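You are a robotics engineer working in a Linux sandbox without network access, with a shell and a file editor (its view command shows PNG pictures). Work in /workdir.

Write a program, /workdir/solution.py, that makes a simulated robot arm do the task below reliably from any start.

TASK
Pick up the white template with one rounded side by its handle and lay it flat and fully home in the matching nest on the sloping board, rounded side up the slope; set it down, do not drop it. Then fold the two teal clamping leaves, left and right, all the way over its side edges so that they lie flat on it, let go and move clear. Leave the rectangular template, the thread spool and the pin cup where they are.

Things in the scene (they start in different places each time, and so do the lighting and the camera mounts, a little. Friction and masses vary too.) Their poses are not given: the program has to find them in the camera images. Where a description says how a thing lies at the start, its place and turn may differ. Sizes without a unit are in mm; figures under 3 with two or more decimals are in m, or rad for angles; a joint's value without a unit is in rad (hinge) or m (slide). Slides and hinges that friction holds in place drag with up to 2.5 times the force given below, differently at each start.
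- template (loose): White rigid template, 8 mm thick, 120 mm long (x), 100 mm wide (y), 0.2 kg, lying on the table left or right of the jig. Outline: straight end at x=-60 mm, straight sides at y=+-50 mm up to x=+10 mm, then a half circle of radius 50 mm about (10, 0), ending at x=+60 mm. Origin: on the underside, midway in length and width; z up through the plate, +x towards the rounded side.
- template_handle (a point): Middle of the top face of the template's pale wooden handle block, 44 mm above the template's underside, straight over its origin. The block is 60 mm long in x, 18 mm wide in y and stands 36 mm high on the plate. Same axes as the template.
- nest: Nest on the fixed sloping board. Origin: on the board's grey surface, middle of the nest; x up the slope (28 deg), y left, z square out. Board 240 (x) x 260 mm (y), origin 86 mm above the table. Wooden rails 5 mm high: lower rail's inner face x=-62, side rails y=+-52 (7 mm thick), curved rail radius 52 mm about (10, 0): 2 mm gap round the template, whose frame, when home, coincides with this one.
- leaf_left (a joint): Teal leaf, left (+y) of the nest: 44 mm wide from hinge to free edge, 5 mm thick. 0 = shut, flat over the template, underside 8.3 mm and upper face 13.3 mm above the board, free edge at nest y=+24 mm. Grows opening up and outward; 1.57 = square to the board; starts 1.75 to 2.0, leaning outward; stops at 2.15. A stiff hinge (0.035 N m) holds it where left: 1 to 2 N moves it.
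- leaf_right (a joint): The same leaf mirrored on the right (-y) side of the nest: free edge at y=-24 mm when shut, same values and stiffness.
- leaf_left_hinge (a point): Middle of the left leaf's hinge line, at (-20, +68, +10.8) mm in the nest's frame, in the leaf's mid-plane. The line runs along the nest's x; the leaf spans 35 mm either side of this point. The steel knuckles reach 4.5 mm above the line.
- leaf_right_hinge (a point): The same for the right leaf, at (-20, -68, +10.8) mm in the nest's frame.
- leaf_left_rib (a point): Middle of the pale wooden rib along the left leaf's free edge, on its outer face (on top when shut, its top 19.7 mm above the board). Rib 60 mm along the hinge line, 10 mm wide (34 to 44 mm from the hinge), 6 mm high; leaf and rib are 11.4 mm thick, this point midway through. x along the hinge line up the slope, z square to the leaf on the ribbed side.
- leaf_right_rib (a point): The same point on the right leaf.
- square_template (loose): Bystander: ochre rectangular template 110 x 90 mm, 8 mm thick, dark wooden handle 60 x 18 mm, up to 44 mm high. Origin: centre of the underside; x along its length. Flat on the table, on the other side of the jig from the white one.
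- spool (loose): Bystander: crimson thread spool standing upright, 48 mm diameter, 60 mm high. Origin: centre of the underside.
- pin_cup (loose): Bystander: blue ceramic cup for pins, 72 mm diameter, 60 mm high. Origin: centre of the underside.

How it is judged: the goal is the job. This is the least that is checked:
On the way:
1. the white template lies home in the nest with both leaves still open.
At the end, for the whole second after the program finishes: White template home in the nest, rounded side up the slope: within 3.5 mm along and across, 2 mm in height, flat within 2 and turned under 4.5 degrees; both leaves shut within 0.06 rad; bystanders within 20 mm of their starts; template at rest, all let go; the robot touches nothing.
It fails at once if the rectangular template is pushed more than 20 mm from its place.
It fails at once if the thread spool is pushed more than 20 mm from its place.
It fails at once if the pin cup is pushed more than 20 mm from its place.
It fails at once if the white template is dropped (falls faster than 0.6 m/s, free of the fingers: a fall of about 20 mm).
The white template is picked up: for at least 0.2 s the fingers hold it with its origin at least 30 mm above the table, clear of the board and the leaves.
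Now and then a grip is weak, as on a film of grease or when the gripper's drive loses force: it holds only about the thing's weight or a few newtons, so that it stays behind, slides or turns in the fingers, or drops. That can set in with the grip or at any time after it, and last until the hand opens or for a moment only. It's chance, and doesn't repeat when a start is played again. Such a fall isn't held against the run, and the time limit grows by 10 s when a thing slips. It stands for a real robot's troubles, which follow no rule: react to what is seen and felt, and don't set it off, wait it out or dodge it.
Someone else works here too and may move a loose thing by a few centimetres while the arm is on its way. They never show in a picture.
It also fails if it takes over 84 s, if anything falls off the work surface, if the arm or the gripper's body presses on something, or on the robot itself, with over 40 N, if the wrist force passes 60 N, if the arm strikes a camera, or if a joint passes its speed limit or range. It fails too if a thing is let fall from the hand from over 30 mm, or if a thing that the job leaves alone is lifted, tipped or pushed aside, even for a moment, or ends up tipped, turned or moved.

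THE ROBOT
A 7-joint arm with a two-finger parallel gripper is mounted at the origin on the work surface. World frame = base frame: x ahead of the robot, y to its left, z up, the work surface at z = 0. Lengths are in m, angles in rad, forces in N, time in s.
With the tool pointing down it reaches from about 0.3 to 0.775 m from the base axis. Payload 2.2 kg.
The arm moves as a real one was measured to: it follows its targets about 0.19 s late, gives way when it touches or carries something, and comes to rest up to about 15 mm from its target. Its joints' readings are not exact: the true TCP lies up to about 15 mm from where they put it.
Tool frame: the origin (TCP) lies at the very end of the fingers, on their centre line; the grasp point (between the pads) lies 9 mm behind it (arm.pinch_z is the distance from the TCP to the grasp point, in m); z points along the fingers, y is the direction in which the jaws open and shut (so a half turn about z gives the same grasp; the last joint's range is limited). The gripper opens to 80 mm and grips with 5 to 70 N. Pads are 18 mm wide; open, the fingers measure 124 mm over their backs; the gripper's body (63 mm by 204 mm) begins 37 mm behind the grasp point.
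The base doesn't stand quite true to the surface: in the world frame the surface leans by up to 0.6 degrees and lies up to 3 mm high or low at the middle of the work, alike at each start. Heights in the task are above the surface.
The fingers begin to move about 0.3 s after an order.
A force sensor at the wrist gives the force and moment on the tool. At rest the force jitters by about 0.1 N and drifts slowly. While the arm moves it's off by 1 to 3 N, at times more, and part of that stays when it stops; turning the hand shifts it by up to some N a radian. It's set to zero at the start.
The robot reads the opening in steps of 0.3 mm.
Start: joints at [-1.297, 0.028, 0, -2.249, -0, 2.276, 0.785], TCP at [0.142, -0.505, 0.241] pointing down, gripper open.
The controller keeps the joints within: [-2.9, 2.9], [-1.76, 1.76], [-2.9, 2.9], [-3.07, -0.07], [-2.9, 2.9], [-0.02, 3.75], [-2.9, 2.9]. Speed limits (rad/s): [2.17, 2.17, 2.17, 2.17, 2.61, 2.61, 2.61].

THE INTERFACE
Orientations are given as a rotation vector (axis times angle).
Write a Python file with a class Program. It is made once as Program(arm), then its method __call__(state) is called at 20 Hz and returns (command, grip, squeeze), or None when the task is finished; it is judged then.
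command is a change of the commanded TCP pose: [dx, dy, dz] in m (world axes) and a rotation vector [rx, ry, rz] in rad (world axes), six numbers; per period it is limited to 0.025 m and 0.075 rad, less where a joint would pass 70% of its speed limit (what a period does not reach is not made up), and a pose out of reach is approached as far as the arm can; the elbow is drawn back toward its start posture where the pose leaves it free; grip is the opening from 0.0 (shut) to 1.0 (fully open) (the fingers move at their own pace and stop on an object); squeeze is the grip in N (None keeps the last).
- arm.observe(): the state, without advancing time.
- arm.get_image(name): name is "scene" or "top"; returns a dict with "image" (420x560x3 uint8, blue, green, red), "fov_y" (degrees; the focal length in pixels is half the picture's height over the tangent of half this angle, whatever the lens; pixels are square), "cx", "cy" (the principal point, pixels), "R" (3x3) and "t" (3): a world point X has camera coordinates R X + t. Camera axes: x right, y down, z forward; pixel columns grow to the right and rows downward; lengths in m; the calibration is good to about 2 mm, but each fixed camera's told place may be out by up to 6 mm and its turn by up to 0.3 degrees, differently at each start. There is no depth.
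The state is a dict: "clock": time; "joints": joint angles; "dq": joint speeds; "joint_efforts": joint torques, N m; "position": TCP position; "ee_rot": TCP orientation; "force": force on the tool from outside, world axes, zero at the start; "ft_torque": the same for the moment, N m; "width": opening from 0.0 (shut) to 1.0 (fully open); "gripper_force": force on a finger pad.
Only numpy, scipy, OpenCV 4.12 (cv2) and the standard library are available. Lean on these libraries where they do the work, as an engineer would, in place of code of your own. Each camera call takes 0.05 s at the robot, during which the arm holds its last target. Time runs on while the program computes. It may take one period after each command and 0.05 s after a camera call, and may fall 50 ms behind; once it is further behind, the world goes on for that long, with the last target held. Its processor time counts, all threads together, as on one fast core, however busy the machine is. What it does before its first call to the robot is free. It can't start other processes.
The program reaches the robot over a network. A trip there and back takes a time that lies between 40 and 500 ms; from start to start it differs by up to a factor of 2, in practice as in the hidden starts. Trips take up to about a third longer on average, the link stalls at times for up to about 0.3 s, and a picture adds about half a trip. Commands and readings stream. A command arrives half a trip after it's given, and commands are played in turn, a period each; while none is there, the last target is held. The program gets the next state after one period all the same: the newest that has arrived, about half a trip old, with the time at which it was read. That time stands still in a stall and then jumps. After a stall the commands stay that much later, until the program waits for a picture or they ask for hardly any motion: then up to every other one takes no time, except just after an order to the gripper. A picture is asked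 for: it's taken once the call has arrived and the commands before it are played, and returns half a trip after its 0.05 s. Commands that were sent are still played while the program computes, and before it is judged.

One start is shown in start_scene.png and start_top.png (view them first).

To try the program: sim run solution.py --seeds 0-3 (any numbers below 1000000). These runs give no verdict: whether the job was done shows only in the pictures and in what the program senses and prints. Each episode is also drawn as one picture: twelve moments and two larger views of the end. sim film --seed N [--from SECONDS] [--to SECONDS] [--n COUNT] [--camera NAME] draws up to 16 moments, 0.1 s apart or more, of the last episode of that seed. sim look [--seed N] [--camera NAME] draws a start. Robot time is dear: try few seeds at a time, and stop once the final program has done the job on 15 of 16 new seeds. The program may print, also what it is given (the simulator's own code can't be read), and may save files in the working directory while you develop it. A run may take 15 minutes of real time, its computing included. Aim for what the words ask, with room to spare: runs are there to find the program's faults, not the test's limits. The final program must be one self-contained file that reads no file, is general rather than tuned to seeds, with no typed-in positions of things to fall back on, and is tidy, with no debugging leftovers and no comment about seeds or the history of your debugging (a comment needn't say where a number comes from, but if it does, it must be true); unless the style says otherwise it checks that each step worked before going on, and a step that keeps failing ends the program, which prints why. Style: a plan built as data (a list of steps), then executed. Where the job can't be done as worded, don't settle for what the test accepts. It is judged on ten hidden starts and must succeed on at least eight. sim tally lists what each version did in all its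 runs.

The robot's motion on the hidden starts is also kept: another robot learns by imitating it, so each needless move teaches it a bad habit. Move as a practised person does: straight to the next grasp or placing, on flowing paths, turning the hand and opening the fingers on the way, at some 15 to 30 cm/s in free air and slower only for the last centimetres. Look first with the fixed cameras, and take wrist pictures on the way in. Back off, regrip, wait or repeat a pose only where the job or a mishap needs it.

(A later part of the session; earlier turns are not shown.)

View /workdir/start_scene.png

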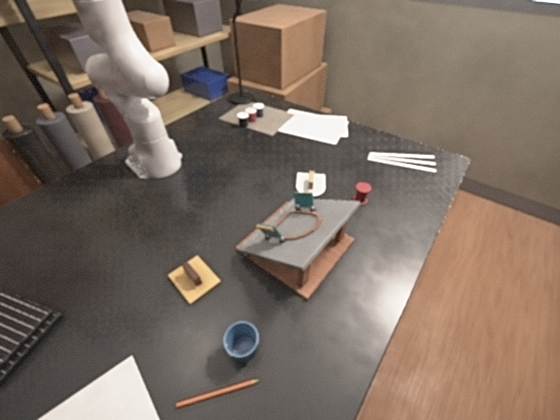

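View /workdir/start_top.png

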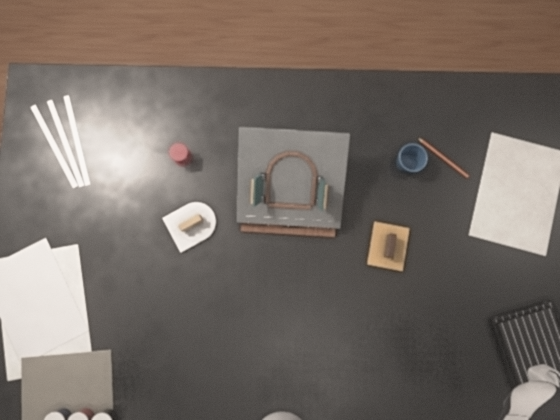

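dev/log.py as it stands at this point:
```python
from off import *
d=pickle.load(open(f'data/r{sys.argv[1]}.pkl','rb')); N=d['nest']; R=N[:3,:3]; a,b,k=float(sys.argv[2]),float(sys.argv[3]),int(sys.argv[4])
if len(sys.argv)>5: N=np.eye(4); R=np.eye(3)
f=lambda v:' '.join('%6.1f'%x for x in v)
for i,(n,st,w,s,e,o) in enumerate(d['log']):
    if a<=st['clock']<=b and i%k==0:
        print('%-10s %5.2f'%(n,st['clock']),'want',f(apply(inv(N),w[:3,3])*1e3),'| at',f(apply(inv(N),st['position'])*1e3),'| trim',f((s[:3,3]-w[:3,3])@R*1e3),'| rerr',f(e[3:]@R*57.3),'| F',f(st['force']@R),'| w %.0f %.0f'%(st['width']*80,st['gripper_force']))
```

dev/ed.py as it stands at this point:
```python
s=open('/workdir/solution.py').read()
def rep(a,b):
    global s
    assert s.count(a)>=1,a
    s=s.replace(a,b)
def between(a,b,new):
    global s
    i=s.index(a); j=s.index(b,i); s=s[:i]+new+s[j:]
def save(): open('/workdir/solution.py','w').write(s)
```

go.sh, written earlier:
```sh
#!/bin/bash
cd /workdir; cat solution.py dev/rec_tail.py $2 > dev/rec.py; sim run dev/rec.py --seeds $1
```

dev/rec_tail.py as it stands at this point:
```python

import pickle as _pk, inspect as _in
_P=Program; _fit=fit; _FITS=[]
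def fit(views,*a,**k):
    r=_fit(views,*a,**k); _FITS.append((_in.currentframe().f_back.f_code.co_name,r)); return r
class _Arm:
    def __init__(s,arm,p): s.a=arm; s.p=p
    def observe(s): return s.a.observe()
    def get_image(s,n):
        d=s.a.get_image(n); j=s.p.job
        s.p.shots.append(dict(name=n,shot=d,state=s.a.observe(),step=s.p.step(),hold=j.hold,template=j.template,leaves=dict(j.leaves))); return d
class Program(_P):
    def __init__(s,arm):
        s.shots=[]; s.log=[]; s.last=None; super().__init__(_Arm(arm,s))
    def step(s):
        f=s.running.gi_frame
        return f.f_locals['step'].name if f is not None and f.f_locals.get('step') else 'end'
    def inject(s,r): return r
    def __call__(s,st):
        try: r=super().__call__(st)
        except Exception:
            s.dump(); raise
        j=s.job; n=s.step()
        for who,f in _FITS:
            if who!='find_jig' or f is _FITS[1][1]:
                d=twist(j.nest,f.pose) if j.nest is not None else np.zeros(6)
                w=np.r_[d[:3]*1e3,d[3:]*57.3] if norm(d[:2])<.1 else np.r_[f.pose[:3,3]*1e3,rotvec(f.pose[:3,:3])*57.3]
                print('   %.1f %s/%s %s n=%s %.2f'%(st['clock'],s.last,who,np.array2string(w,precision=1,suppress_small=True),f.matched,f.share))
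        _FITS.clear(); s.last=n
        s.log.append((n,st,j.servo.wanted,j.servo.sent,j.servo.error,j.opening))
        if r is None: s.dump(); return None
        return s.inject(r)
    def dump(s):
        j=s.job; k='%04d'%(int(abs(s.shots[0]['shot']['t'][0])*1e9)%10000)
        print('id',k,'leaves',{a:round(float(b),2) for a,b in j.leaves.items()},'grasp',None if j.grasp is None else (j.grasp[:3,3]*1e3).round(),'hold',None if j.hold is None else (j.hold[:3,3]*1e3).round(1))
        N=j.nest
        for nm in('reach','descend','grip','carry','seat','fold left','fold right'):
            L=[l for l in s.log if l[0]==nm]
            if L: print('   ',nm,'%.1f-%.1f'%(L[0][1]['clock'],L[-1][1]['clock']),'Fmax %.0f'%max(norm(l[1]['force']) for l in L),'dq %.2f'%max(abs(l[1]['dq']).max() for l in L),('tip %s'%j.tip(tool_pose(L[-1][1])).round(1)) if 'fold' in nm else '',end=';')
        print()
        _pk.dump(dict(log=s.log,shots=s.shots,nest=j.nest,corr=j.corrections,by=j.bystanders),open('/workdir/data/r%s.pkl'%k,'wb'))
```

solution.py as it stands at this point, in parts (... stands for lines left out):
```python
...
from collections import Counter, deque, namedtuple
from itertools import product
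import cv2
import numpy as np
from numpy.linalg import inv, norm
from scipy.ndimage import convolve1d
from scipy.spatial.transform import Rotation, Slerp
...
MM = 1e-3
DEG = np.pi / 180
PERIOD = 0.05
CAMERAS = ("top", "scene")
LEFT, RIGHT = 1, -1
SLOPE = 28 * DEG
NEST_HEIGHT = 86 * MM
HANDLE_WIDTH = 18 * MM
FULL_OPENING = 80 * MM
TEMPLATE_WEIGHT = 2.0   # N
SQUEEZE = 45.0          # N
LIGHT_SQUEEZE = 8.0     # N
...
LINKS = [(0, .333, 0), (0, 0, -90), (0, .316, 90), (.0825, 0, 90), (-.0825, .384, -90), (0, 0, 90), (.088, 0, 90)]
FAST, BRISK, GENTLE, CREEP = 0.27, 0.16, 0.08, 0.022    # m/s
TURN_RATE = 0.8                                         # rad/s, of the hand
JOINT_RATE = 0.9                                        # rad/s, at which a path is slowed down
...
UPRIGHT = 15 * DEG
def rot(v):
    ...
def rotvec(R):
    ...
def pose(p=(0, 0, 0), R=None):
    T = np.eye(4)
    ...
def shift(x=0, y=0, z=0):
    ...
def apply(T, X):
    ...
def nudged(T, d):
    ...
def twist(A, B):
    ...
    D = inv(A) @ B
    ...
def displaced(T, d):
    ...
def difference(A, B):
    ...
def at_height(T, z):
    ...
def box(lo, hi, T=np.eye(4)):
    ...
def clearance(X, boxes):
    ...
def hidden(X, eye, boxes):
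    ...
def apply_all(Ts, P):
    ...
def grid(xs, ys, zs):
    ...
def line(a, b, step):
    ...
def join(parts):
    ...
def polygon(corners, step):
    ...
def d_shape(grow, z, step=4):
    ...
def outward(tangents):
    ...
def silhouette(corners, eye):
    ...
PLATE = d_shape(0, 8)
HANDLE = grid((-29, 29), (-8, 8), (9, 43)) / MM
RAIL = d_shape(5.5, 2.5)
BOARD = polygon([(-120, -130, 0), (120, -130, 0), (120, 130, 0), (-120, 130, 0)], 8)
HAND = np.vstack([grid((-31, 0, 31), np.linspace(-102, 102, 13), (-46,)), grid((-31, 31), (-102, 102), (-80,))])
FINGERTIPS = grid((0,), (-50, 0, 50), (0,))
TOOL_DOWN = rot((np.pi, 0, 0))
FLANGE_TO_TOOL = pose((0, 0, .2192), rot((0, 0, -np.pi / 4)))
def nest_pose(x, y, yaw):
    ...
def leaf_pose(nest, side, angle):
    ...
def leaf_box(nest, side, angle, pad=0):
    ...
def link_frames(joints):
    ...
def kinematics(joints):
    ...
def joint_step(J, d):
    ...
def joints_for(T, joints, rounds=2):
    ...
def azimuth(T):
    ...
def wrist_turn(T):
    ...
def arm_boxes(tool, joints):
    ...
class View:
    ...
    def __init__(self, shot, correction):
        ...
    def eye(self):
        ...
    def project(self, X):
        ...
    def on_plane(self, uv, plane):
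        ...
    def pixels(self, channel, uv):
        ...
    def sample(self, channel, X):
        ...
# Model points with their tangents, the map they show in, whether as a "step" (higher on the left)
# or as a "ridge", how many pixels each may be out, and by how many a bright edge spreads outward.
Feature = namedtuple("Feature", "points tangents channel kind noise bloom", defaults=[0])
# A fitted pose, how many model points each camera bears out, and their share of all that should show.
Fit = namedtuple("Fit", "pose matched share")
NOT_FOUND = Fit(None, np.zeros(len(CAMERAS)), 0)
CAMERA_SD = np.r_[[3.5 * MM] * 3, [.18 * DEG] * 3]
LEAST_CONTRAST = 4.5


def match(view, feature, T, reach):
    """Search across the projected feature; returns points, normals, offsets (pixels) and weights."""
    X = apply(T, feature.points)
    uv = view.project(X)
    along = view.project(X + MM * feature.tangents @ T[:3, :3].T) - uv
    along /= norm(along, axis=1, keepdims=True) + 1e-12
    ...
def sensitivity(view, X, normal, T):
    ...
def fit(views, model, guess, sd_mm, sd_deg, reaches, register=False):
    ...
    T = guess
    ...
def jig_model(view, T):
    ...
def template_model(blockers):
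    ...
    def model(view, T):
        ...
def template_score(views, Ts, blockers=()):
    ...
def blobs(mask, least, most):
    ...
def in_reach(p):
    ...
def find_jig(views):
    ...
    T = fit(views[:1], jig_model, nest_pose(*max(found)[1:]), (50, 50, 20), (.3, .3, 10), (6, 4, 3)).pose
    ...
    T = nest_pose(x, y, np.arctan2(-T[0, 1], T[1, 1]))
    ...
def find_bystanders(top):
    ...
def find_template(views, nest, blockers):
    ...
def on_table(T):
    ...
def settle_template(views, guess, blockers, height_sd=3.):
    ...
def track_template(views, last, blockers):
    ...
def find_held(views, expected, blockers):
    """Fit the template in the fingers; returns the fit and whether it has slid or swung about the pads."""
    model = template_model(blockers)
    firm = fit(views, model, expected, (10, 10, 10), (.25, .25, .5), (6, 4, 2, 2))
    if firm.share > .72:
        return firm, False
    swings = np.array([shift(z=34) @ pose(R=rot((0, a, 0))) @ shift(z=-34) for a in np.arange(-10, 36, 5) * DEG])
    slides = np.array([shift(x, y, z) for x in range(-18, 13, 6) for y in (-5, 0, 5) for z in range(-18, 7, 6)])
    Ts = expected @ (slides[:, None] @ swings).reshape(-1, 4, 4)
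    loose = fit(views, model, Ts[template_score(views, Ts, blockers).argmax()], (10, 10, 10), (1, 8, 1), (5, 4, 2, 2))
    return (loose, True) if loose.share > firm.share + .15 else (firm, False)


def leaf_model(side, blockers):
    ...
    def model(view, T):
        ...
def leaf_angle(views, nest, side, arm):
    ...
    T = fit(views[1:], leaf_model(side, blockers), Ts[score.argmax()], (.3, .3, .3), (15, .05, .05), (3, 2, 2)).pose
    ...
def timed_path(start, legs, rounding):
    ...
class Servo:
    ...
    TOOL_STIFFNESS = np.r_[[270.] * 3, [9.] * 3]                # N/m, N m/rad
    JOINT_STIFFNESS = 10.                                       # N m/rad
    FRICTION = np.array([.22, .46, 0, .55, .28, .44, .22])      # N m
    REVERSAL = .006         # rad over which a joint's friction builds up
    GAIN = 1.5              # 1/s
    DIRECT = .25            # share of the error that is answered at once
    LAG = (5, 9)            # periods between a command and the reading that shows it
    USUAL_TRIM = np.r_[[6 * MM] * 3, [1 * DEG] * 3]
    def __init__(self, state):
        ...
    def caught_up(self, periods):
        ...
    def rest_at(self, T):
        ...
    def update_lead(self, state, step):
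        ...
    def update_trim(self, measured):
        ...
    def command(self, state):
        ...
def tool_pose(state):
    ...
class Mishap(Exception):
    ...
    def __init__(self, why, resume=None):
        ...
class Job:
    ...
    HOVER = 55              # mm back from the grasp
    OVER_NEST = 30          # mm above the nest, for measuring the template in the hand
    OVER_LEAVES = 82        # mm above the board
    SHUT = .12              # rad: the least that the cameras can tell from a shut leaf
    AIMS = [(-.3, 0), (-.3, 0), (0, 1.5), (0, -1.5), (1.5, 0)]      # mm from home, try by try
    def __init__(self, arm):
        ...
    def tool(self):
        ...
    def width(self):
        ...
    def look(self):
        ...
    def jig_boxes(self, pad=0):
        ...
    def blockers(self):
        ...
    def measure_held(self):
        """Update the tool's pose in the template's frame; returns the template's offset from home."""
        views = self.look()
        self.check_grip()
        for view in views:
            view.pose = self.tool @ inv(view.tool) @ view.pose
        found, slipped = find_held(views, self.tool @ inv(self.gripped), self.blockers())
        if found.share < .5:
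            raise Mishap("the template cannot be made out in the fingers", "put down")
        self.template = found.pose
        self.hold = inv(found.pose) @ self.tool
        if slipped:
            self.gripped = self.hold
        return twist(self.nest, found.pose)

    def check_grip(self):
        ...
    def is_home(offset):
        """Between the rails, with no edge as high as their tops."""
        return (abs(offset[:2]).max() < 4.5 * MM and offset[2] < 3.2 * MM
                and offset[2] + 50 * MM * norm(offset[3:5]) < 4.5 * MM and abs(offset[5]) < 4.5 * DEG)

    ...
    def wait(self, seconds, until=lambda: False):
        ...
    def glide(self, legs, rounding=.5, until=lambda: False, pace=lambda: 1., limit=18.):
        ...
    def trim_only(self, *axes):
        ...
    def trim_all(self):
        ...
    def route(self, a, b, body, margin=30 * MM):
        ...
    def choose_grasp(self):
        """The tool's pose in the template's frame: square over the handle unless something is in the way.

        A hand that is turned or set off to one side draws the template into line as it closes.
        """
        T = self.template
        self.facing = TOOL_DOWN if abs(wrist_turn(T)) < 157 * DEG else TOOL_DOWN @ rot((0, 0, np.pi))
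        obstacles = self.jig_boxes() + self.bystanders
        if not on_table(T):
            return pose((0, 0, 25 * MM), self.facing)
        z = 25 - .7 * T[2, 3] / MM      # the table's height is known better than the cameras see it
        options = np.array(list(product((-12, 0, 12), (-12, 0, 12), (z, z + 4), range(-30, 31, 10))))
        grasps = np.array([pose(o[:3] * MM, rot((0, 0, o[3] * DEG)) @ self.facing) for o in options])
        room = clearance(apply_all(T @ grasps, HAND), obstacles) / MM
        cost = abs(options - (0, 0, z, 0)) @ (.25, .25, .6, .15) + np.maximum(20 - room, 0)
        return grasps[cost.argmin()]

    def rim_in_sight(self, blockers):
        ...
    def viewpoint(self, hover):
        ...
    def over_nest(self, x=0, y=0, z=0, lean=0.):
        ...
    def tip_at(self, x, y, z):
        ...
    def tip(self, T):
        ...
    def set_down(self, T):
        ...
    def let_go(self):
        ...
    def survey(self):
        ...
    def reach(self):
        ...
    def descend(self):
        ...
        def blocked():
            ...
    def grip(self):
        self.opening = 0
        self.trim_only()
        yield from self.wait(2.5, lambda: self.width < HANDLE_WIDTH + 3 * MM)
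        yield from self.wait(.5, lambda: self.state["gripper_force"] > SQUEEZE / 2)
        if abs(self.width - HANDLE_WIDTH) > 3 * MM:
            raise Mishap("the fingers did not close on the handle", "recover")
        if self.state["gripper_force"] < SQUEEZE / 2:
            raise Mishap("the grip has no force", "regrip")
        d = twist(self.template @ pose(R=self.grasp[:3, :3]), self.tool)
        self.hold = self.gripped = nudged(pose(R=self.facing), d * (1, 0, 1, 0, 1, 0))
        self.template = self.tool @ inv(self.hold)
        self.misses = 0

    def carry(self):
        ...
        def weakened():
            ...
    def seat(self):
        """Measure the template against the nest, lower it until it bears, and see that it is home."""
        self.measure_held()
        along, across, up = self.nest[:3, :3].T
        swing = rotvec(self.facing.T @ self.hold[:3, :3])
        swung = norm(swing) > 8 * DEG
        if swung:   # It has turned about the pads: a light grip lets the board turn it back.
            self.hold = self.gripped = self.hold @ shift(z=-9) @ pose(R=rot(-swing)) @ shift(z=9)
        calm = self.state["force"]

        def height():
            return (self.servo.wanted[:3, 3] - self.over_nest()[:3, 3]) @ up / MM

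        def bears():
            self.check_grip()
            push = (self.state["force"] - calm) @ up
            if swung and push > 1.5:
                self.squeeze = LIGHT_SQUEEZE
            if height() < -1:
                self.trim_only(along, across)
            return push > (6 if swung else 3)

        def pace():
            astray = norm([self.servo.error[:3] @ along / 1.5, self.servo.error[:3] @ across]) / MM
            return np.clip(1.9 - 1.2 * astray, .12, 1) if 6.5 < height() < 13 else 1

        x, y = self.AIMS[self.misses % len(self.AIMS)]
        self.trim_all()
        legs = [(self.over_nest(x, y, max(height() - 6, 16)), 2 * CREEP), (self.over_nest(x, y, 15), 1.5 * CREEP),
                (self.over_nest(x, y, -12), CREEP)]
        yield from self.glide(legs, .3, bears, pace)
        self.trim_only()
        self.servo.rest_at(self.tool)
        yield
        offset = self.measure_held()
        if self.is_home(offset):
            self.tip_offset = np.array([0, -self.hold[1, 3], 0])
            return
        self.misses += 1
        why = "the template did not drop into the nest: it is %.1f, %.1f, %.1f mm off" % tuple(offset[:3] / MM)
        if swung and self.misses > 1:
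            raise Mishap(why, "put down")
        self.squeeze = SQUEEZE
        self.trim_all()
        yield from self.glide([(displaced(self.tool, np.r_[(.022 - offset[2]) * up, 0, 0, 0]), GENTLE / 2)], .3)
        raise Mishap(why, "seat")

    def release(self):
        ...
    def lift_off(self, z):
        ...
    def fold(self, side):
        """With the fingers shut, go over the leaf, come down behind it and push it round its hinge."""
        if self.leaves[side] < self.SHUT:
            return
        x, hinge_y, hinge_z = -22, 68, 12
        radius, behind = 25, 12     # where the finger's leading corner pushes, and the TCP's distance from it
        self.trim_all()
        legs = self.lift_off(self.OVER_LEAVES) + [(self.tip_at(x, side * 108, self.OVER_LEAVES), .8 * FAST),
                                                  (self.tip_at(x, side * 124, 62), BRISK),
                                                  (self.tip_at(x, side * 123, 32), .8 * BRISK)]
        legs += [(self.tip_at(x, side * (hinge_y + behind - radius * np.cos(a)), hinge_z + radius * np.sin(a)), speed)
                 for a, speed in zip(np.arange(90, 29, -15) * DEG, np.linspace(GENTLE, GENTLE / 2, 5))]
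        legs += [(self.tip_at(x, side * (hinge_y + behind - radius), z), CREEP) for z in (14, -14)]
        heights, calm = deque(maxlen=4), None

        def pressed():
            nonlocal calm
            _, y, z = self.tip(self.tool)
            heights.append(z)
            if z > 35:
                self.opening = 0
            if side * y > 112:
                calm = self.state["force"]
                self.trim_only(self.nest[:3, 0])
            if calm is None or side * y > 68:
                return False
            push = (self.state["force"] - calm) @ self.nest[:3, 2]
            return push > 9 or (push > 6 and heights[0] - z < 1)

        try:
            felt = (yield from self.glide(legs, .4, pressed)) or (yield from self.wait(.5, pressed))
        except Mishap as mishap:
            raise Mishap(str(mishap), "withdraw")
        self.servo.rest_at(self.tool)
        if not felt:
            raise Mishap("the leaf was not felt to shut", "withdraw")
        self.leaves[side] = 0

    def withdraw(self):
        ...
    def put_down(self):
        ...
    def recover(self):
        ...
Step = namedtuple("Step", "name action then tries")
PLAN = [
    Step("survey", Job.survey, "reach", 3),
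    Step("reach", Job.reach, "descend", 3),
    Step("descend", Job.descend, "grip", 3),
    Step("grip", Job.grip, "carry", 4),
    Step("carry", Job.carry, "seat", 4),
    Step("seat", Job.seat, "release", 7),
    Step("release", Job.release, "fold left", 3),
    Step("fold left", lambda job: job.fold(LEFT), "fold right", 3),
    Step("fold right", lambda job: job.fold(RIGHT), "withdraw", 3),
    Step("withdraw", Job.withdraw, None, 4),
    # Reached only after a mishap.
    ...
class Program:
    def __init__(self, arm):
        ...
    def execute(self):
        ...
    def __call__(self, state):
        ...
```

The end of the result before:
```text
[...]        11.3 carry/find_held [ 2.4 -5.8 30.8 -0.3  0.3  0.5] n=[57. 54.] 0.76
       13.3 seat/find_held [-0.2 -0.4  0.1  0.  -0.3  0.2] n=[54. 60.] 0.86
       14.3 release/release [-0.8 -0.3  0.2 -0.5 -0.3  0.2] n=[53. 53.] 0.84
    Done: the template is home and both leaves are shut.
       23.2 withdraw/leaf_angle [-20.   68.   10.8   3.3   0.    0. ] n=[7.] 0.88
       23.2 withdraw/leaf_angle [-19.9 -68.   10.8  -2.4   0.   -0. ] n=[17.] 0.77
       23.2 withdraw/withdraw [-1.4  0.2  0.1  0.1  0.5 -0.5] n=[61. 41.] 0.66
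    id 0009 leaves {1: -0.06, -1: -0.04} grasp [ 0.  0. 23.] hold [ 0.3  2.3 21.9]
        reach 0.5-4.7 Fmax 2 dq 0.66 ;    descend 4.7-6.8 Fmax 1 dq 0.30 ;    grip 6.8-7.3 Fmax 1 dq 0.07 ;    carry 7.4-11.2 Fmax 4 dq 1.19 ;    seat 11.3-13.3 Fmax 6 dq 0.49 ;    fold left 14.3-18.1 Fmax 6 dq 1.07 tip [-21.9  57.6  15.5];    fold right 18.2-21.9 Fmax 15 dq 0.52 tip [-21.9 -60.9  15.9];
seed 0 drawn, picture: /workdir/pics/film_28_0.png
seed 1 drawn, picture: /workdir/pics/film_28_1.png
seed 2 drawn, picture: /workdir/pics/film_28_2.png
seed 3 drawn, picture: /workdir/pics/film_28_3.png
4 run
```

```bash
cd /workdir; python3 dev/log.py 6905 6.4 8.4 2 w | sed 's/| trim.*| F/| F/'; python3 dev/held.py 6905 >/dev/null; sim film --seed 1 --from 4 --to 12 --n 12
```

View /workdir/pics/h.png

```text
descend     6.49 want  512.6  297.9   26.5 | at  512.3  297.8   26.9 | F    0.4    0.3   -0.4 | w 80 0
descend     6.59 want  512.6  297.9   26.5 | at  512.8  297.8   25.6 | F    0.6    0.5   -0.2 | w 80 0
descend     6.69 want  512.6  297.9   26.5 | at  513.1  297.7   25.2 | F    0.4    0.5    0.4 | w 77 0
grip        6.78 want  512.6  297.9   26.5 | at  513.2  297.8   25.0 | F    0.4    0.4    0.1 | w 68 0
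grip        6.89 want  512.6  297.9   26.5 | at  513.3  298.0   24.8 | F    0.4    0.4    0.1 | w 58 0
grip        6.99 want  512.6  297.9   26.5 | at  513.3  298.1   24.6 | F    0.6    0.6    0.0 | w 48 0
grip        7.09 want  512.6  297.9   26.5 | at  513.3  298.2   24.5 | F    0.6    0.5    0.1 | w 38 0
grip        7.19 want  512.6  297.9   26.5 | at  513.4  298.2   24.3 | F   -0.4    0.2    0.4 | w 28 0
carry       7.29 want  512.6  297.9   26.5 | at  513.4  298.3   24.2 | F    0.3   -0.2    2.3 | w 21 41
carry       7.39 want  512.6  297.9   27.5 | at  513.6  298.3   24.2 | F   -0.1   -0.1    2.3 | w 21 41
carry       7.48 want  512.6  297.9   31.3 | at  513.6  298.3   24.2 | F    0.1    0.2    1.5 | w 21 41
carry       7.59 want  512.6  297.9   39.3 | at  513.6  298.4   24.5 | F    0.1    0.2   -0.8 | w 21 41
carry       7.69 want  512.6  297.9   51.5 | at  514.0  298.9   25.6 | F    0.2    0.1   -2.3 | w 21 41
carry       7.79 want  512.6  297.9   66.5 | at  515.3  299.9   29.4 | F    0.1    0.0   -1.9 | w 21 41
carry       7.89 want  512.6  297.9   82.5 | at  515.9  300.5   37.1 | F    0.5    0.4   -2.7 | w 21 41
carry       7.99 want  512.6  297.9   98.5 | at  516.2  300.6   48.9 | F    0.3    0.7   -1.5 | w 21 41
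carry       8.09 want  512.6  297.9  114.5 | at  516.4  300.3   63.9 | F    0.2    0.6   -1.9 | w 21 41
carry       8.19 want  512.6  297.8  130.5 | at  516.7  299.8   80.6 | F    0.3    1.1   -2.3 | w 21 41
carry       8.29 want  512.5  297.4  146.0 | at  516.8  299.4   97.8 | F   -0.2    0.6   -1.1 | w 21 41
carry       8.39 want  512.5  294.8  159.4 | at  516.7  299.1  114.8 | F    0.3    0.2   -1.5 | w 21 41
picture: /workdir/pics/part_0_1.png
```

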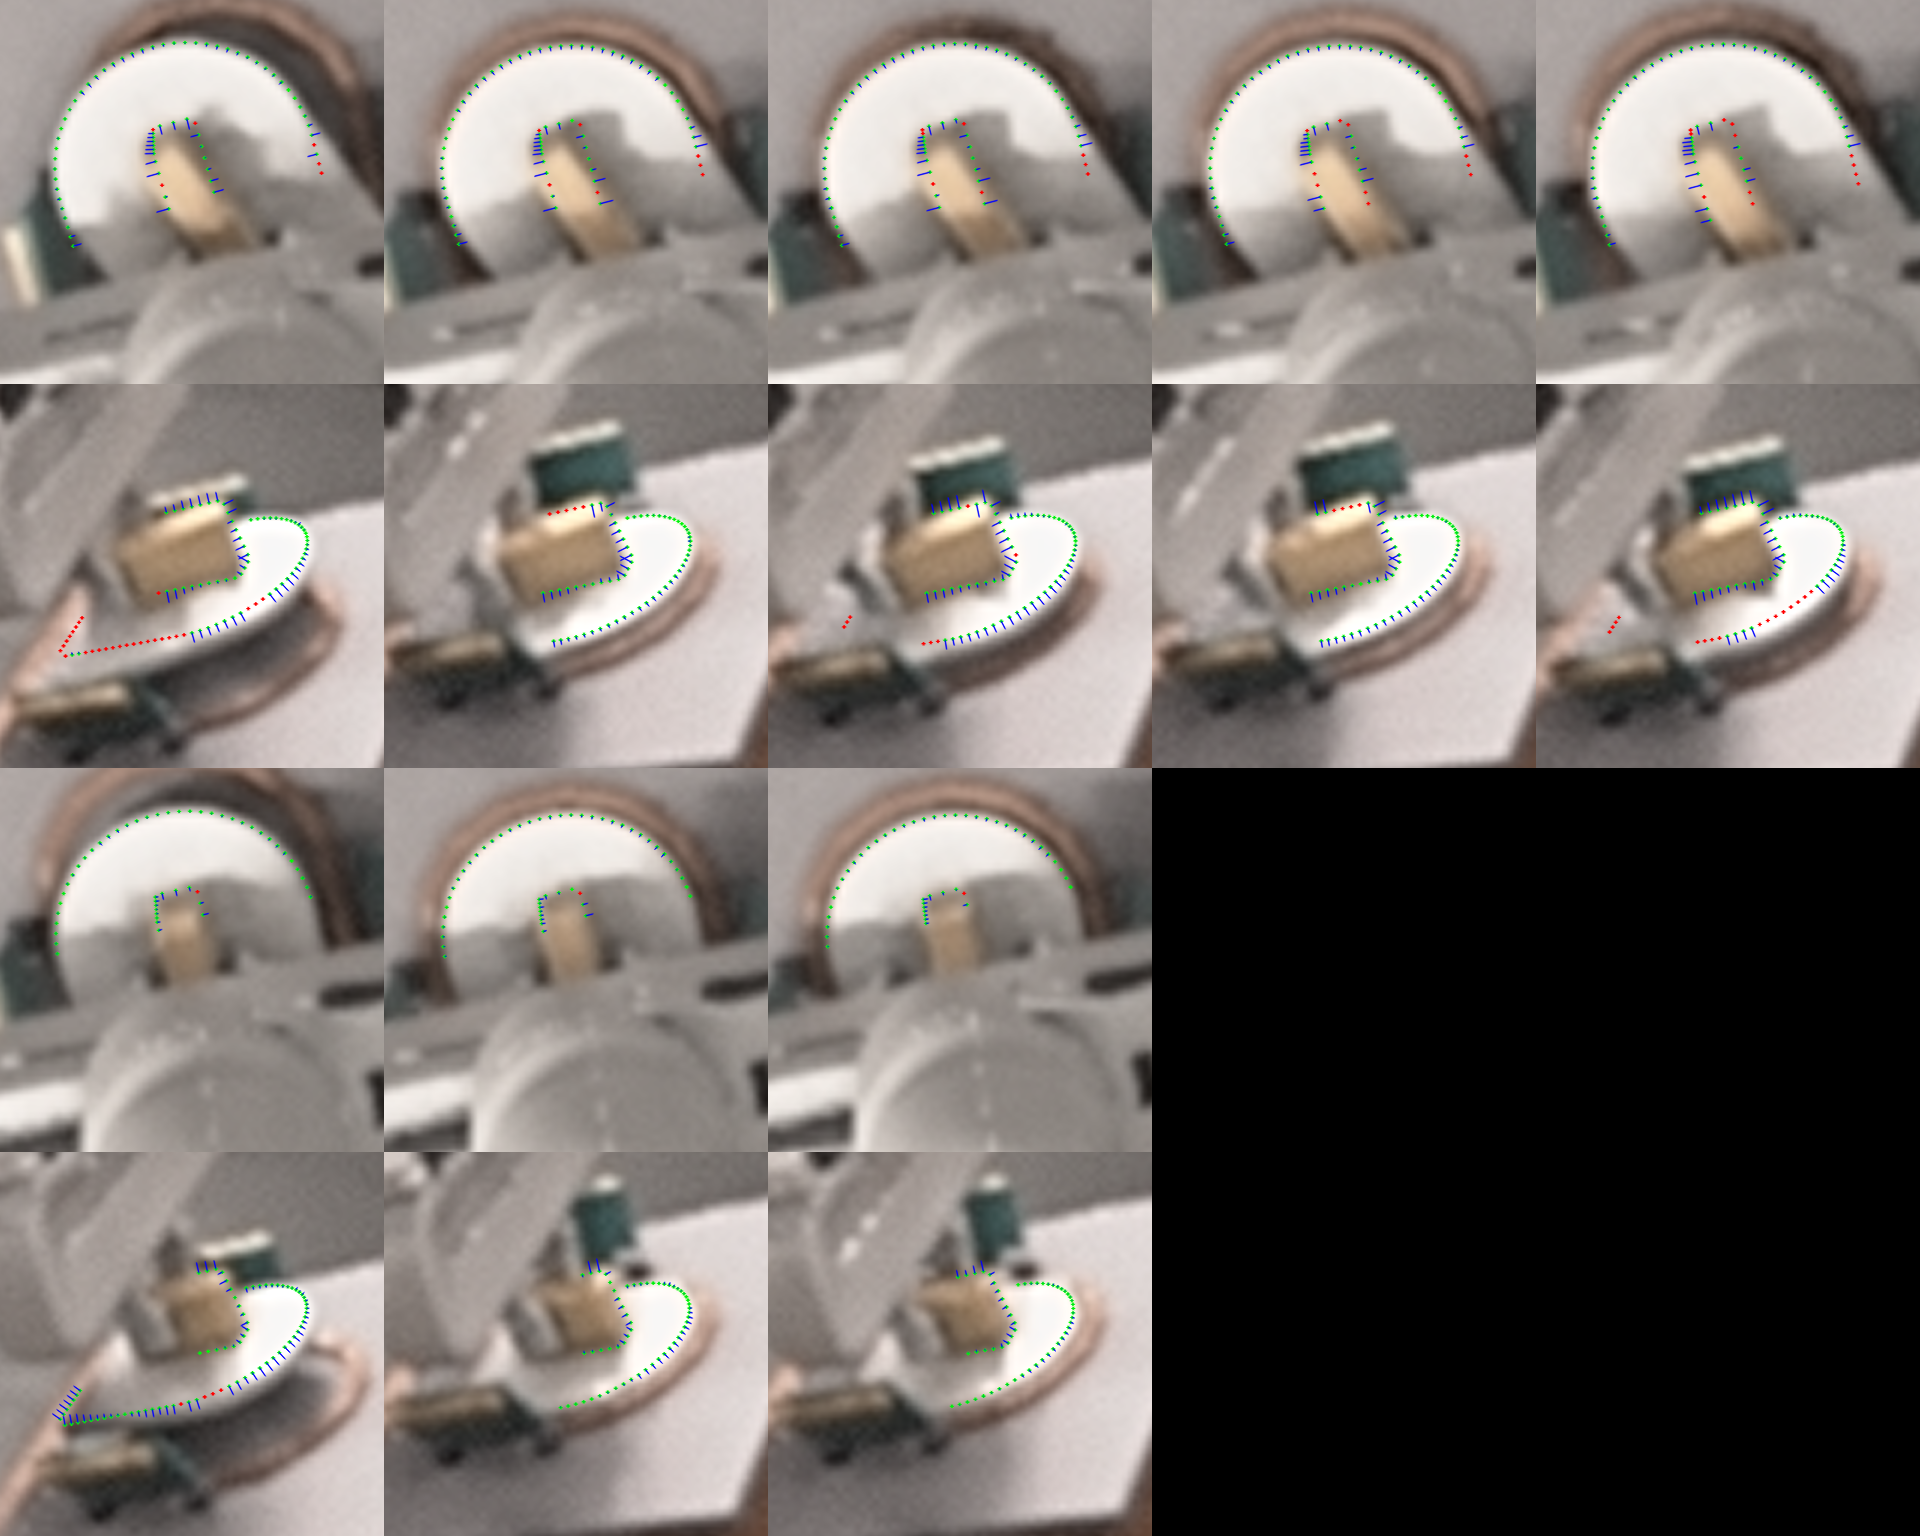

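```bash
cd /workdir; python3 - <<'E'
import sys; sys.path.insert(0,'dev')
from ed import *
rep("product((-12, 0, 12), (-12, 0, 12), (z, z + 4)","product((-4, 0, 4), (-12, 0, 12), (z, z + 4)")
rep('''        if abs(self.width - HANDLE_WIDTH) > 3 * MM:
            raise Mishap("the fingers did not close on the handle", "recover")''','''        yield from self.wait(.3, lambda: self.width < HANDLE_WIDTH + MM)
        if not HANDLE_WIDTH - 3 * MM < self.width < HANDLE_WIDTH + MM:
            raise Mishap("the fingers did not close squarely on the handle", "recover")''')
rep('''    return (loose, True) if loose.share > firm.share + .15 else (firm, False)''','''    if loose.share > firm.share + .08 and abs(twist(expected, loose.pose)[4]) > SWUNG:
        return loose, True
    slid = fit(views, model, pose(loose.pose[:3, 3], expected[:3, :3]), (10, 10, 10), (.25, .25, .5), (4, 2, 2))
    return (slid if slid.share > firm.share + .08 else firm), False''')
rep("whether it has slid or swung about the pads","whether it has swung about the pads")
rep("LEAST_CONTRAST = 4.5\n","LEAST_CONTRAST = 4.5\nSWUNG = 8 * DEG     # the least turn of the template in the fingers that the cameras tell reliably\n")
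rep("norm(swing) > 8 * DEG","norm(swing) > SWUNG")
rep("found, slipped =","found, swung ="); rep("        if slipped:\n","        if swung:\n")
rep("radius, behind = 25, 12","radius, behind = 26, 11")
rep("offset[2] < 3.2 * MM","offset[2] < 3.6 * MM"); rep("offset[3:5]) < 4.5 * MM","offset[3:5]) < 4.8 * MM")
save()
E
python3 dev/off.py | sed -n 2p
sed -i "s/            if who!='find_jig' or/            if who not in('find_jig','leaf_angle') or/" dev/rec_tail.py
dev/go.sh 6-9; dev/go.sh 1
```

```text
1 0.09 0.01 [523.3 294.1   4.7] 2 [-4.  12.  21.7] [ -0.   0. -30.] 19 -0.06 [1.35, 1.99]
seed 6: ran (40.14 s, 0.16 s of it while the program computed)
  peaks (forces smoothed over 0.04 s; joint_speed as a share of its limit): {'wrist_N': 13.48, 'joint_speed': 0.41}
  printed:
       0.0 None/find_jig [ 0. -0. -0.  0. -0.  0.] n=[151.  97.] 0.99
       0.0 None/settle_template [ 546.5 -351.1    5.6   -0.4   -0.6  -12.8] n=[118. 133.] 0.91
       3.1 reach/settle_template [ 547.4 -350.8    5.6   -0.4   -0.6  -12.2] n=[ 0. 82.] 1.00
       9.3 carry/find_held [-10.8  -1.8  28.4   0.    0.8   0.4] n=[54. 53.] 0.79
       12.1 seat/find_held [ 4.1  1.5  4.1  0.2 -0.7  0.1] n=[57. 63.] 0.90
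    13.4 s, seat: the template did not drop into the nest: it is 4.1, 1.5, 4.1 mm off
       13.4 seat/find_held [ 0.8  0.8 26.1 -0.1  0.   0. ] n=[24. 53.] 0.59
       13.4 seat/find_held [ 2.5  1.6 23.8  0.5  4.7 -0. ] n=[55. 70.] 0.86
       13.4 seat/find_held [ 0.7  0.8 26.  -0.1  0.  -0. ] n=[23. 54.] 0.59
       15.8 seat/find_held [ 4.7  0.8  3.4  0.4 -1.9  0.1] n=[58. 60.] 0.89
    17.2 s, seat: the template did not drop into the nest: it is 4.7, 0.8, 3.4 mm off
    17.8 s, seat: the template cannot be made out in the fingers
       17.2 seat/find_held [ 0.9 -0.1 26.2  0.2 -1.9 -0. ] n=[22. 39.] 0.45
       17.2 seat/find_held [ 4.6  0.7 23.8  0.7  3.8  0.1] n=[53. 75.] 0.88
       17.2 seat/find_held [ 0.7 -0.  26.1  0.2 -1.9 -0. ] n=[22. 40.] 0.46
       20.4 recover/settle_template [-2.7  0.7  0.5 -0.9 -0.7 -0.1] n=[71. 85.] 0.92
       21.8 reach/settle_template [-2.7  0.7  0.4 -0.8 -0.9 -0.4] n=[83. 83.] 0.92
       25.1 carry/find_held [ 1.6 -1.7 33.8  0.1 -0.  -0.4] n=[58. 64.] 0.77
       27.7 seat/find_held [ 0.1 -0.7  0.4  0.  -0.6  0.1] n=[61. 67.] 0.94
       28.8 release/release [-2.9 -0.9  0.3 -0.3 -0.7  0.2] n=[51. 62.] 0.93
    Done: the template is home and both leaves are shut.
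       38.2 withdraw/leaf_angle [-20.  -68.   10.8  -1.   -0.   -0. ] n=[19.] 0.86
       38.2 withdraw/withdraw [-2.6 -1.   0.4 -0.4 -0.5  0.3] n=[80. 53.] 0.88
    id 9539 leaves {1: 0.02, -1: -0.02} grasp [ 0.  0. 25.] hold [ 1.4  1.9 22.5]
        reach 0.5-21.8 Fmax 3 dq 0.53 ;    descend 3.1-23.8 Fmax 1 dq 0.37 ;    grip 5.3-24.1 Fmax 1 dq 0.04 ;    carry 5.9-25.0 Fmax 3 dq 0.93 ;    seat 9.3-27.7 Fmax 5 dq 0.29 ;    fold left 28.8-32.8 Fmax 7 dq 1.07 tip [-21.9  55.3  15. ];    fold right 32.9-36.8 Fmax 15 dq 0.49 tip [-22.5 -58.8  15. ];
seed 7: ran (25.0 s, 0.06 s of it while the program computed)
  peaks (forces smoothed over 0.04 s; joint_speed as a share of its limit): {'wrist_N': 17.42, 'joint_speed': 0.37}
  printed:
       0.0 None/find_jig [ 0.  0.  0.  0. -0.  0.] n=[151.  98.] 1.00
       0.0 None/settle_template [515.4 359.    1.9   0.3   0.1  40.3] n=[125.  79.] 0.79
       4.9 reach/settle_template [516.9 357.2   1.9   0.4   0.2  39.1] n=[ 0. 88.] 0.82
       10.6 carry/find_held [-4.3 -0.4 32.4 -0.2  0.4  0.2] n=[50. 53.] 0.80
       13.6 seat/find_held [-0.2 -0.1 -0.4  0.5 -0.6  0.2] n=[48. 48.] 0.83
       14.6 release/release [-0.7  0.3  1.  -0.1  1.2 -0.2] n=[49. 50.] 0.85
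    Done: the template is home and both leaves are shut.
       23.3 withdraw/leaf_angle [-19.9 -67.9  10.8  -1.2   0.   -0. ] n=[18.] 0.82
       23.3 withdraw/withdraw [-1.3  0.5 -0.6  0.2  1.  -0. ] n=[73. 54.] 0.81
    id 1732 leaves {1: -0.05, -1: -0.02} grasp [ 0.  0. 24.] hold [ 2.7 -0.1 22.1]
        reach 0.4-4.8 Fmax 3 dq 0.72 ;    descend 4.9-6.8 Fmax 2 dq 0.21 ;    grip 6.9-7.4 Fmax 2 dq 0.08 ;    carry 7.4-10.5 Fmax 3 dq 0.90 ;    seat 10.6-13.6 Fmax 8 dq 0.15 ;    fold left 14.6-18.3 Fmax 11 dq 0.97 tip [-22.8  53.9  16.8];    fold right 18.3-22.0 Fmax 16 dq 0.44 tip [-21.2 -60.   17.4];
seed 8: ran (29.16 s, 0.05 s of it while the program computed)
  peaks (forces smoothed over 0.04 s; joint_speed as a share of its limit): {'wrist_N': 13.22, 'joint_speed': 0.4}; upsets: ['template was moved 16 mm at 2.1 s']
  printed:
       0.0 None/find_jig [ 0.  0.  0. -0. -0.  0.] n=[151.  84.] 0.97
       0.0 None/settle_template [ 494.7 -329.7    5.1   -0.2   -0.6  -19.7] n=[82. 95.] 0.66
       0.0 None/settle_template [ 494.8 -328.5   14.9   -3.3  -12.2  -18.3] n=[83. 84.] 0.62
       2.9 reach/settle_template [ 505.  -316.     5.4   -0.3   -0.4  -18.3] n=[  0. 113.] 0.93
    7.4 s, carry: the grip lost its force
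       8.3 recover/settle_template [ 509.7 -309.4    5.7   -0.3   -0.3  -19.7] n=[  0. 105.] 0.91
       9.5 reach/settle_template [ 509.7 -309.3    6.1   -0.3   -0.2  -19.4] n=[  0. 111.] 0.93
       15.1 carry/find_held [-8.4 -3.5 26.2 -0.3  0.7 -0. ] n=[50. 45.] 0.74
       17.5 seat/find_held [ 0.2 -0.4 -0.5  0.1 -0.6  0.3] n=[49. 42.] 0.79
       18.5 release/release [-2.5  0.1  0.5 -0.9  0.6  0.1] n=[44. 49.] 0.91
    Done: the template is home and both leaves are shut.
       27.3 withdraw/leaf_angle [-19.9 -68.   10.8  -0.9   0.   -0. ] n=[19.] 0.86
       27.3 withdraw/withdraw [-2.6  0.3 -1.  -0.3 -0.1 -0. ] n=[76. 41.] 0.78
    id 2326 leaves {1: -0.06, -1: -0.02} grasp [ 0.  0. 21.] hold [ 6.9  4.1 25.6]
        reach 0.4-9.4 Fmax 3 dq 0.37 ;    descend 2.9-11.3 Fmax 1 dq 0.30 ;    grip 5.1-11.9 Fmax 1 dq 0.05 ;    carry 5.7-15.0 Fmax 3 dq 0.91 ;    seat 15.1-17.5 Fmax 5 dq 0.23 ;    fold left 18.5-22.2 Fmax 7 dq 1.03 tip [-22.7  55.2  16.8];    fold right 22.2-25.9 Fmax 13 dq 0.45 tip [-23.1 -58.8  17. ];
seed 9: ran (24.57 s, 0.05 s of it while the program computed)
  peaks (forces smoothed over 0.04 s; joint_speed as a share of its limit): {'wrist_N': 14.27, 'joint_speed': 0.4}; upsets: ['template was moved 22 mm at 3.1 s']
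  printed:
       0.0 None/find_jig [-0. -0. -0. -0. -0. -0.] n=[151.  76.] 0.92
       0.0 None/settle_template [ 541.5 -279.5    0.7    0.1   -0.1   54.8] n=[128. 121.] 0.90
       4.2 reach/settle_template [ 523.7 -290.     0.9    0.1   -0.    54.7] n=[ 0. 56.] 1.00
       10.1 carry/find_held [-18.5   3.2  32.4  -0.4   0.6  -0.5] n=[35. 47.] 0.75
       12.8 seat/find_held [ 0.6 -1.5  1.4 -0.3 -0.5  0.3] n=[38. 53.] 0.98
       13.8 release/release [-1.8 -1.   1.4  0.1  0.2  0. ] n=[34. 47.] 0.91
    Done: the template is home and both leaves are shut.
       22.7 withdraw/leaf_angle [-20.1 -68.1  10.8   0.   -0.    0. ] n=[20.] 0.91
       22.7 withdraw/withdraw [-1.8 -1.1  1.1 -0.  -0.1  0.4] n=[75. 54.] 0.83
    id 1899 leaves {1: 0.05, -1: 0.0} grasp [ 0.  0. 24.] hold [13.8 -4.4 23.7]
        reach 0.4-4.1 Fmax 2 dq 0.49 ;    descend 4.2-6.2 Fmax 1 dq 0.22 ;    grip 6.2-6.8 Fmax 1 dq 0.05 ;    carry 6.8-10.0 Fmax 4 dq 0.92 ;    seat 10.1-12.7 Fmax 6 dq 0.35 ;    fold left 13.8-17.5 Fmax 13 dq 1.04 tip [-22.1  57.1  17.9];    fold right 17.6-21.4 Fmax 15 dq 0.47 tip [-22.1 -61.9  18.1];
seed 6 drawn, picture: /workdir/pics/film_32_6.png
seed 7 drawn, picture: /workdir/pics/film_32_7.png
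seed 8 drawn, picture: /workdir/pics/film_32_8.png
seed 9 drawn, picture: /workdir/pics/film_32_9.png
4 run
seed 1: ran (42.05 s, 0.21 s of it while the program computed)
  peaks (forces smoothed over 0.04 s; joint_speed as a share of its limit): {'wrist_N': 6.65, 'joint_speed': 0.36}
  printed:
       0.0 None/find_jig [ 0.  0.  0.  0. -0.  0.] n=[151.  85.] 0.98
       0.0 None/settle_template [523.3 293.9   5.    0.1  -0.1 -15.6] n=[135.   5.] 0.91
       4.6 reach/settle_template [523.9 293.9   5.    0.1  -0.1 -19.3] n=[40.  6.] 0.79
    7.6 s, grip: the fingers did not close squarely on the handle
       8.9 recover/settle_template [535.7 294.3   5.    0.1  -0.1 -27.3] n=[7. 8.] 0.52
       8.9 recover/settle_template [535.8 302.1   9.7  -8.7  -6.8 -22.8] n=[ 0. 21.] 0.91
       8.9 recover/settle_template [535.8 293.1   5.1   0.1  -0.  -20.8] n=[12.  8.] 0.71
       11.6 recover/settle_template [537.5 297.2   1.7  -0.    0.  -37.3] n=[131.   9.] 0.89
       14.8 reach/settle_template [537.9 296.6   2.2  -0.    0.2 -38.2] n=[75.  8.] 0.88
       21.7 carry/find_held [ 0.3  4.6 37.1 -0.5  0.8 -0.2] n=[50. 29.] 0.59
       21.7 carry/find_held [  3.2   5.1  25.6   0.7 -19.2   0. ] n=[33. 26.] 0.46
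       21.7 carry/find_held [ 0.3  4.7 37.1 -0.5  0.8 -0.2] n=[49. 31.] 0.60
       23.3 seat/find_held [ 2.8  0.9  6.4  0.4 -0.2  0.2] n=[50. 52.] 0.89
    24.2 s, seat: the template did not drop into the nest: it is 2.8, 0.9, 6.4 mm off
       24.2 seat/find_held [ 7.7 -0.7 21.   0.5  0.1  0.4] n=[50. 30.] 0.68
       24.2 seat/find_held [ 7.3 -0.5 22.1  1.3  4.2  0.3] n=[51. 41.] 0.77
       24.2 seat/find_held [ 7.7 -0.7 21.   0.5  0.1  0.4] n=[51. 30.] 0.69
       26.1 seat/find_held [ 2.  -1.3  7.8 -0.2 -0.4  0.1] n=[50. 47.] 0.84
    27.1 s, seat: the template did not drop into the nest: it is 2.0, -1.3, 7.8 mm off
       27.1 seat/find_held [ 4.3 -1.8 22.7 -0.1  0.   0.2] n=[49. 30.] 0.67
       27.1 seat/find_held [ 3.9 -1.9 25.1  0.2  5.6  0.1] n=[49. 38.] 0.74
       27.1 seat/find_held [ 4.3 -1.8 22.7 -0.1  0.   0.2] n=[49. 28.] 0.66
       29.1 seat/find_held [ 0.1  0.8  3.8 -0.1 -0.2  0.1] n=[51. 46.] 0.86
    30.2 s, seat: the template did not drop into the nest: it is 0.1, 0.8, 3.8 mm off
       30.2 seat/find_held [ 2.3  0.1 21.6 -0.2 -0.1  0.3] n=[52. 30.] 0.69
       30.2 seat/find_held [ 2.   0.1 23.7  0.3  5.   0.2] n=[50. 40.] 0.75
       30.2 seat/find_held [ 2.3  0.1 21.7 -0.2 -0.1  0.3] n=[52. 31.] 0.70
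       31.6 seat/find_held [-1.3 -1.   7.7  0.  -0.2  0. ] n=[49. 48.] 0.85
    32.6 s, seat: the template did not drop into the nest: it is -1.3, -1.0, 7.7 mm off
       32.6 seat/find_held [ 0.6 -1.5 22.8  0.  -0.3  0. ] n=[51. 31.] 0.69
       32.6 seat/find_held [ 0.2 -1.6 25.6  0.4  6.3 -0.1] n=[51. 41.] 0.77
       32.6 seat/find_held [ 0.6 -1.6 22.8  0.  -0.3  0. ] n=[51. 32.] 0.70
       34.1 seat/find_held [-0.3  0.   4.   0.  -0.6 -0.2] n=[51. 43.] 0.84
    35.2 s, seat: the template did not drop into the nest: it is -0.3, 0.0, 4.0 mm off
       35.2 seat/find_held [ 2.  -0.9 21.  -0.1 -0.6 -0.1] n=[51. 33.] 0.71
       35.2 seat/find_held [ 1.5 -0.8 24.1  0.4  5.9 -0.2] n=[49. 40.] 0.75
       35.2 seat/find_held [ 2.  -0.9 21.  -0.1 -0.6 -0.1] n=[50. 32.] 0.69
       36.8 seat/find_held [ 0.6  0.3  4.2 -0.1 -0.9  0.1] n=[52. 44.] 0.84
    37.9 s, seat: the template did not drop into the nest: it is 0.6, 0.3, 4.2 mm off
       37.9 seat/find_held [ 2.3 -0.4 21.1 -0.1 -0.9  0.2] n=[52. 29.] 0.68
       37.9 seat/find_held [ 1.8 -0.4 24.4  0.2  6.2  0. ] n=[53. 41.] 0.78
       37.9 seat/find_held [ 2.3 -0.4 21.  -0.1 -0.9  0.2] n=[52. 30.] 0.69
       39.5 seat/find_held [ 1.   0.3  4.3 -0.1 -1.1  0.1] n=[54. 46.] 0.85
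    40.6 s, seat: the template did not drop into the nest: it is 1.0, 0.3, 4.3 mm off
    Giving up at 'seat': the template did not drop into the nest: it is 1.0, 0.3, 4.3 mm off
    id 6905 leaves {1: 1.87, -1: 1.87} grasp [ 0.  0. 23.] hold [-4.5 -5.6 19.3]
        reach 0.3-14.8 Fmax 2 dq 0.88 ;    descend 4.6-17.2 Fmax 2 dq 0.50 ;    grip 6.8-17.7 Fmax 2 dq 0.06 ;    carry 17.8-21.7 Fmax 3 dq 0.93 ;    seat 21.7-40.5 Fmax 7 dq 0.30 ;
seed 1 drawn, picture: /workdir/pics/film_33_1.png
1 run
```

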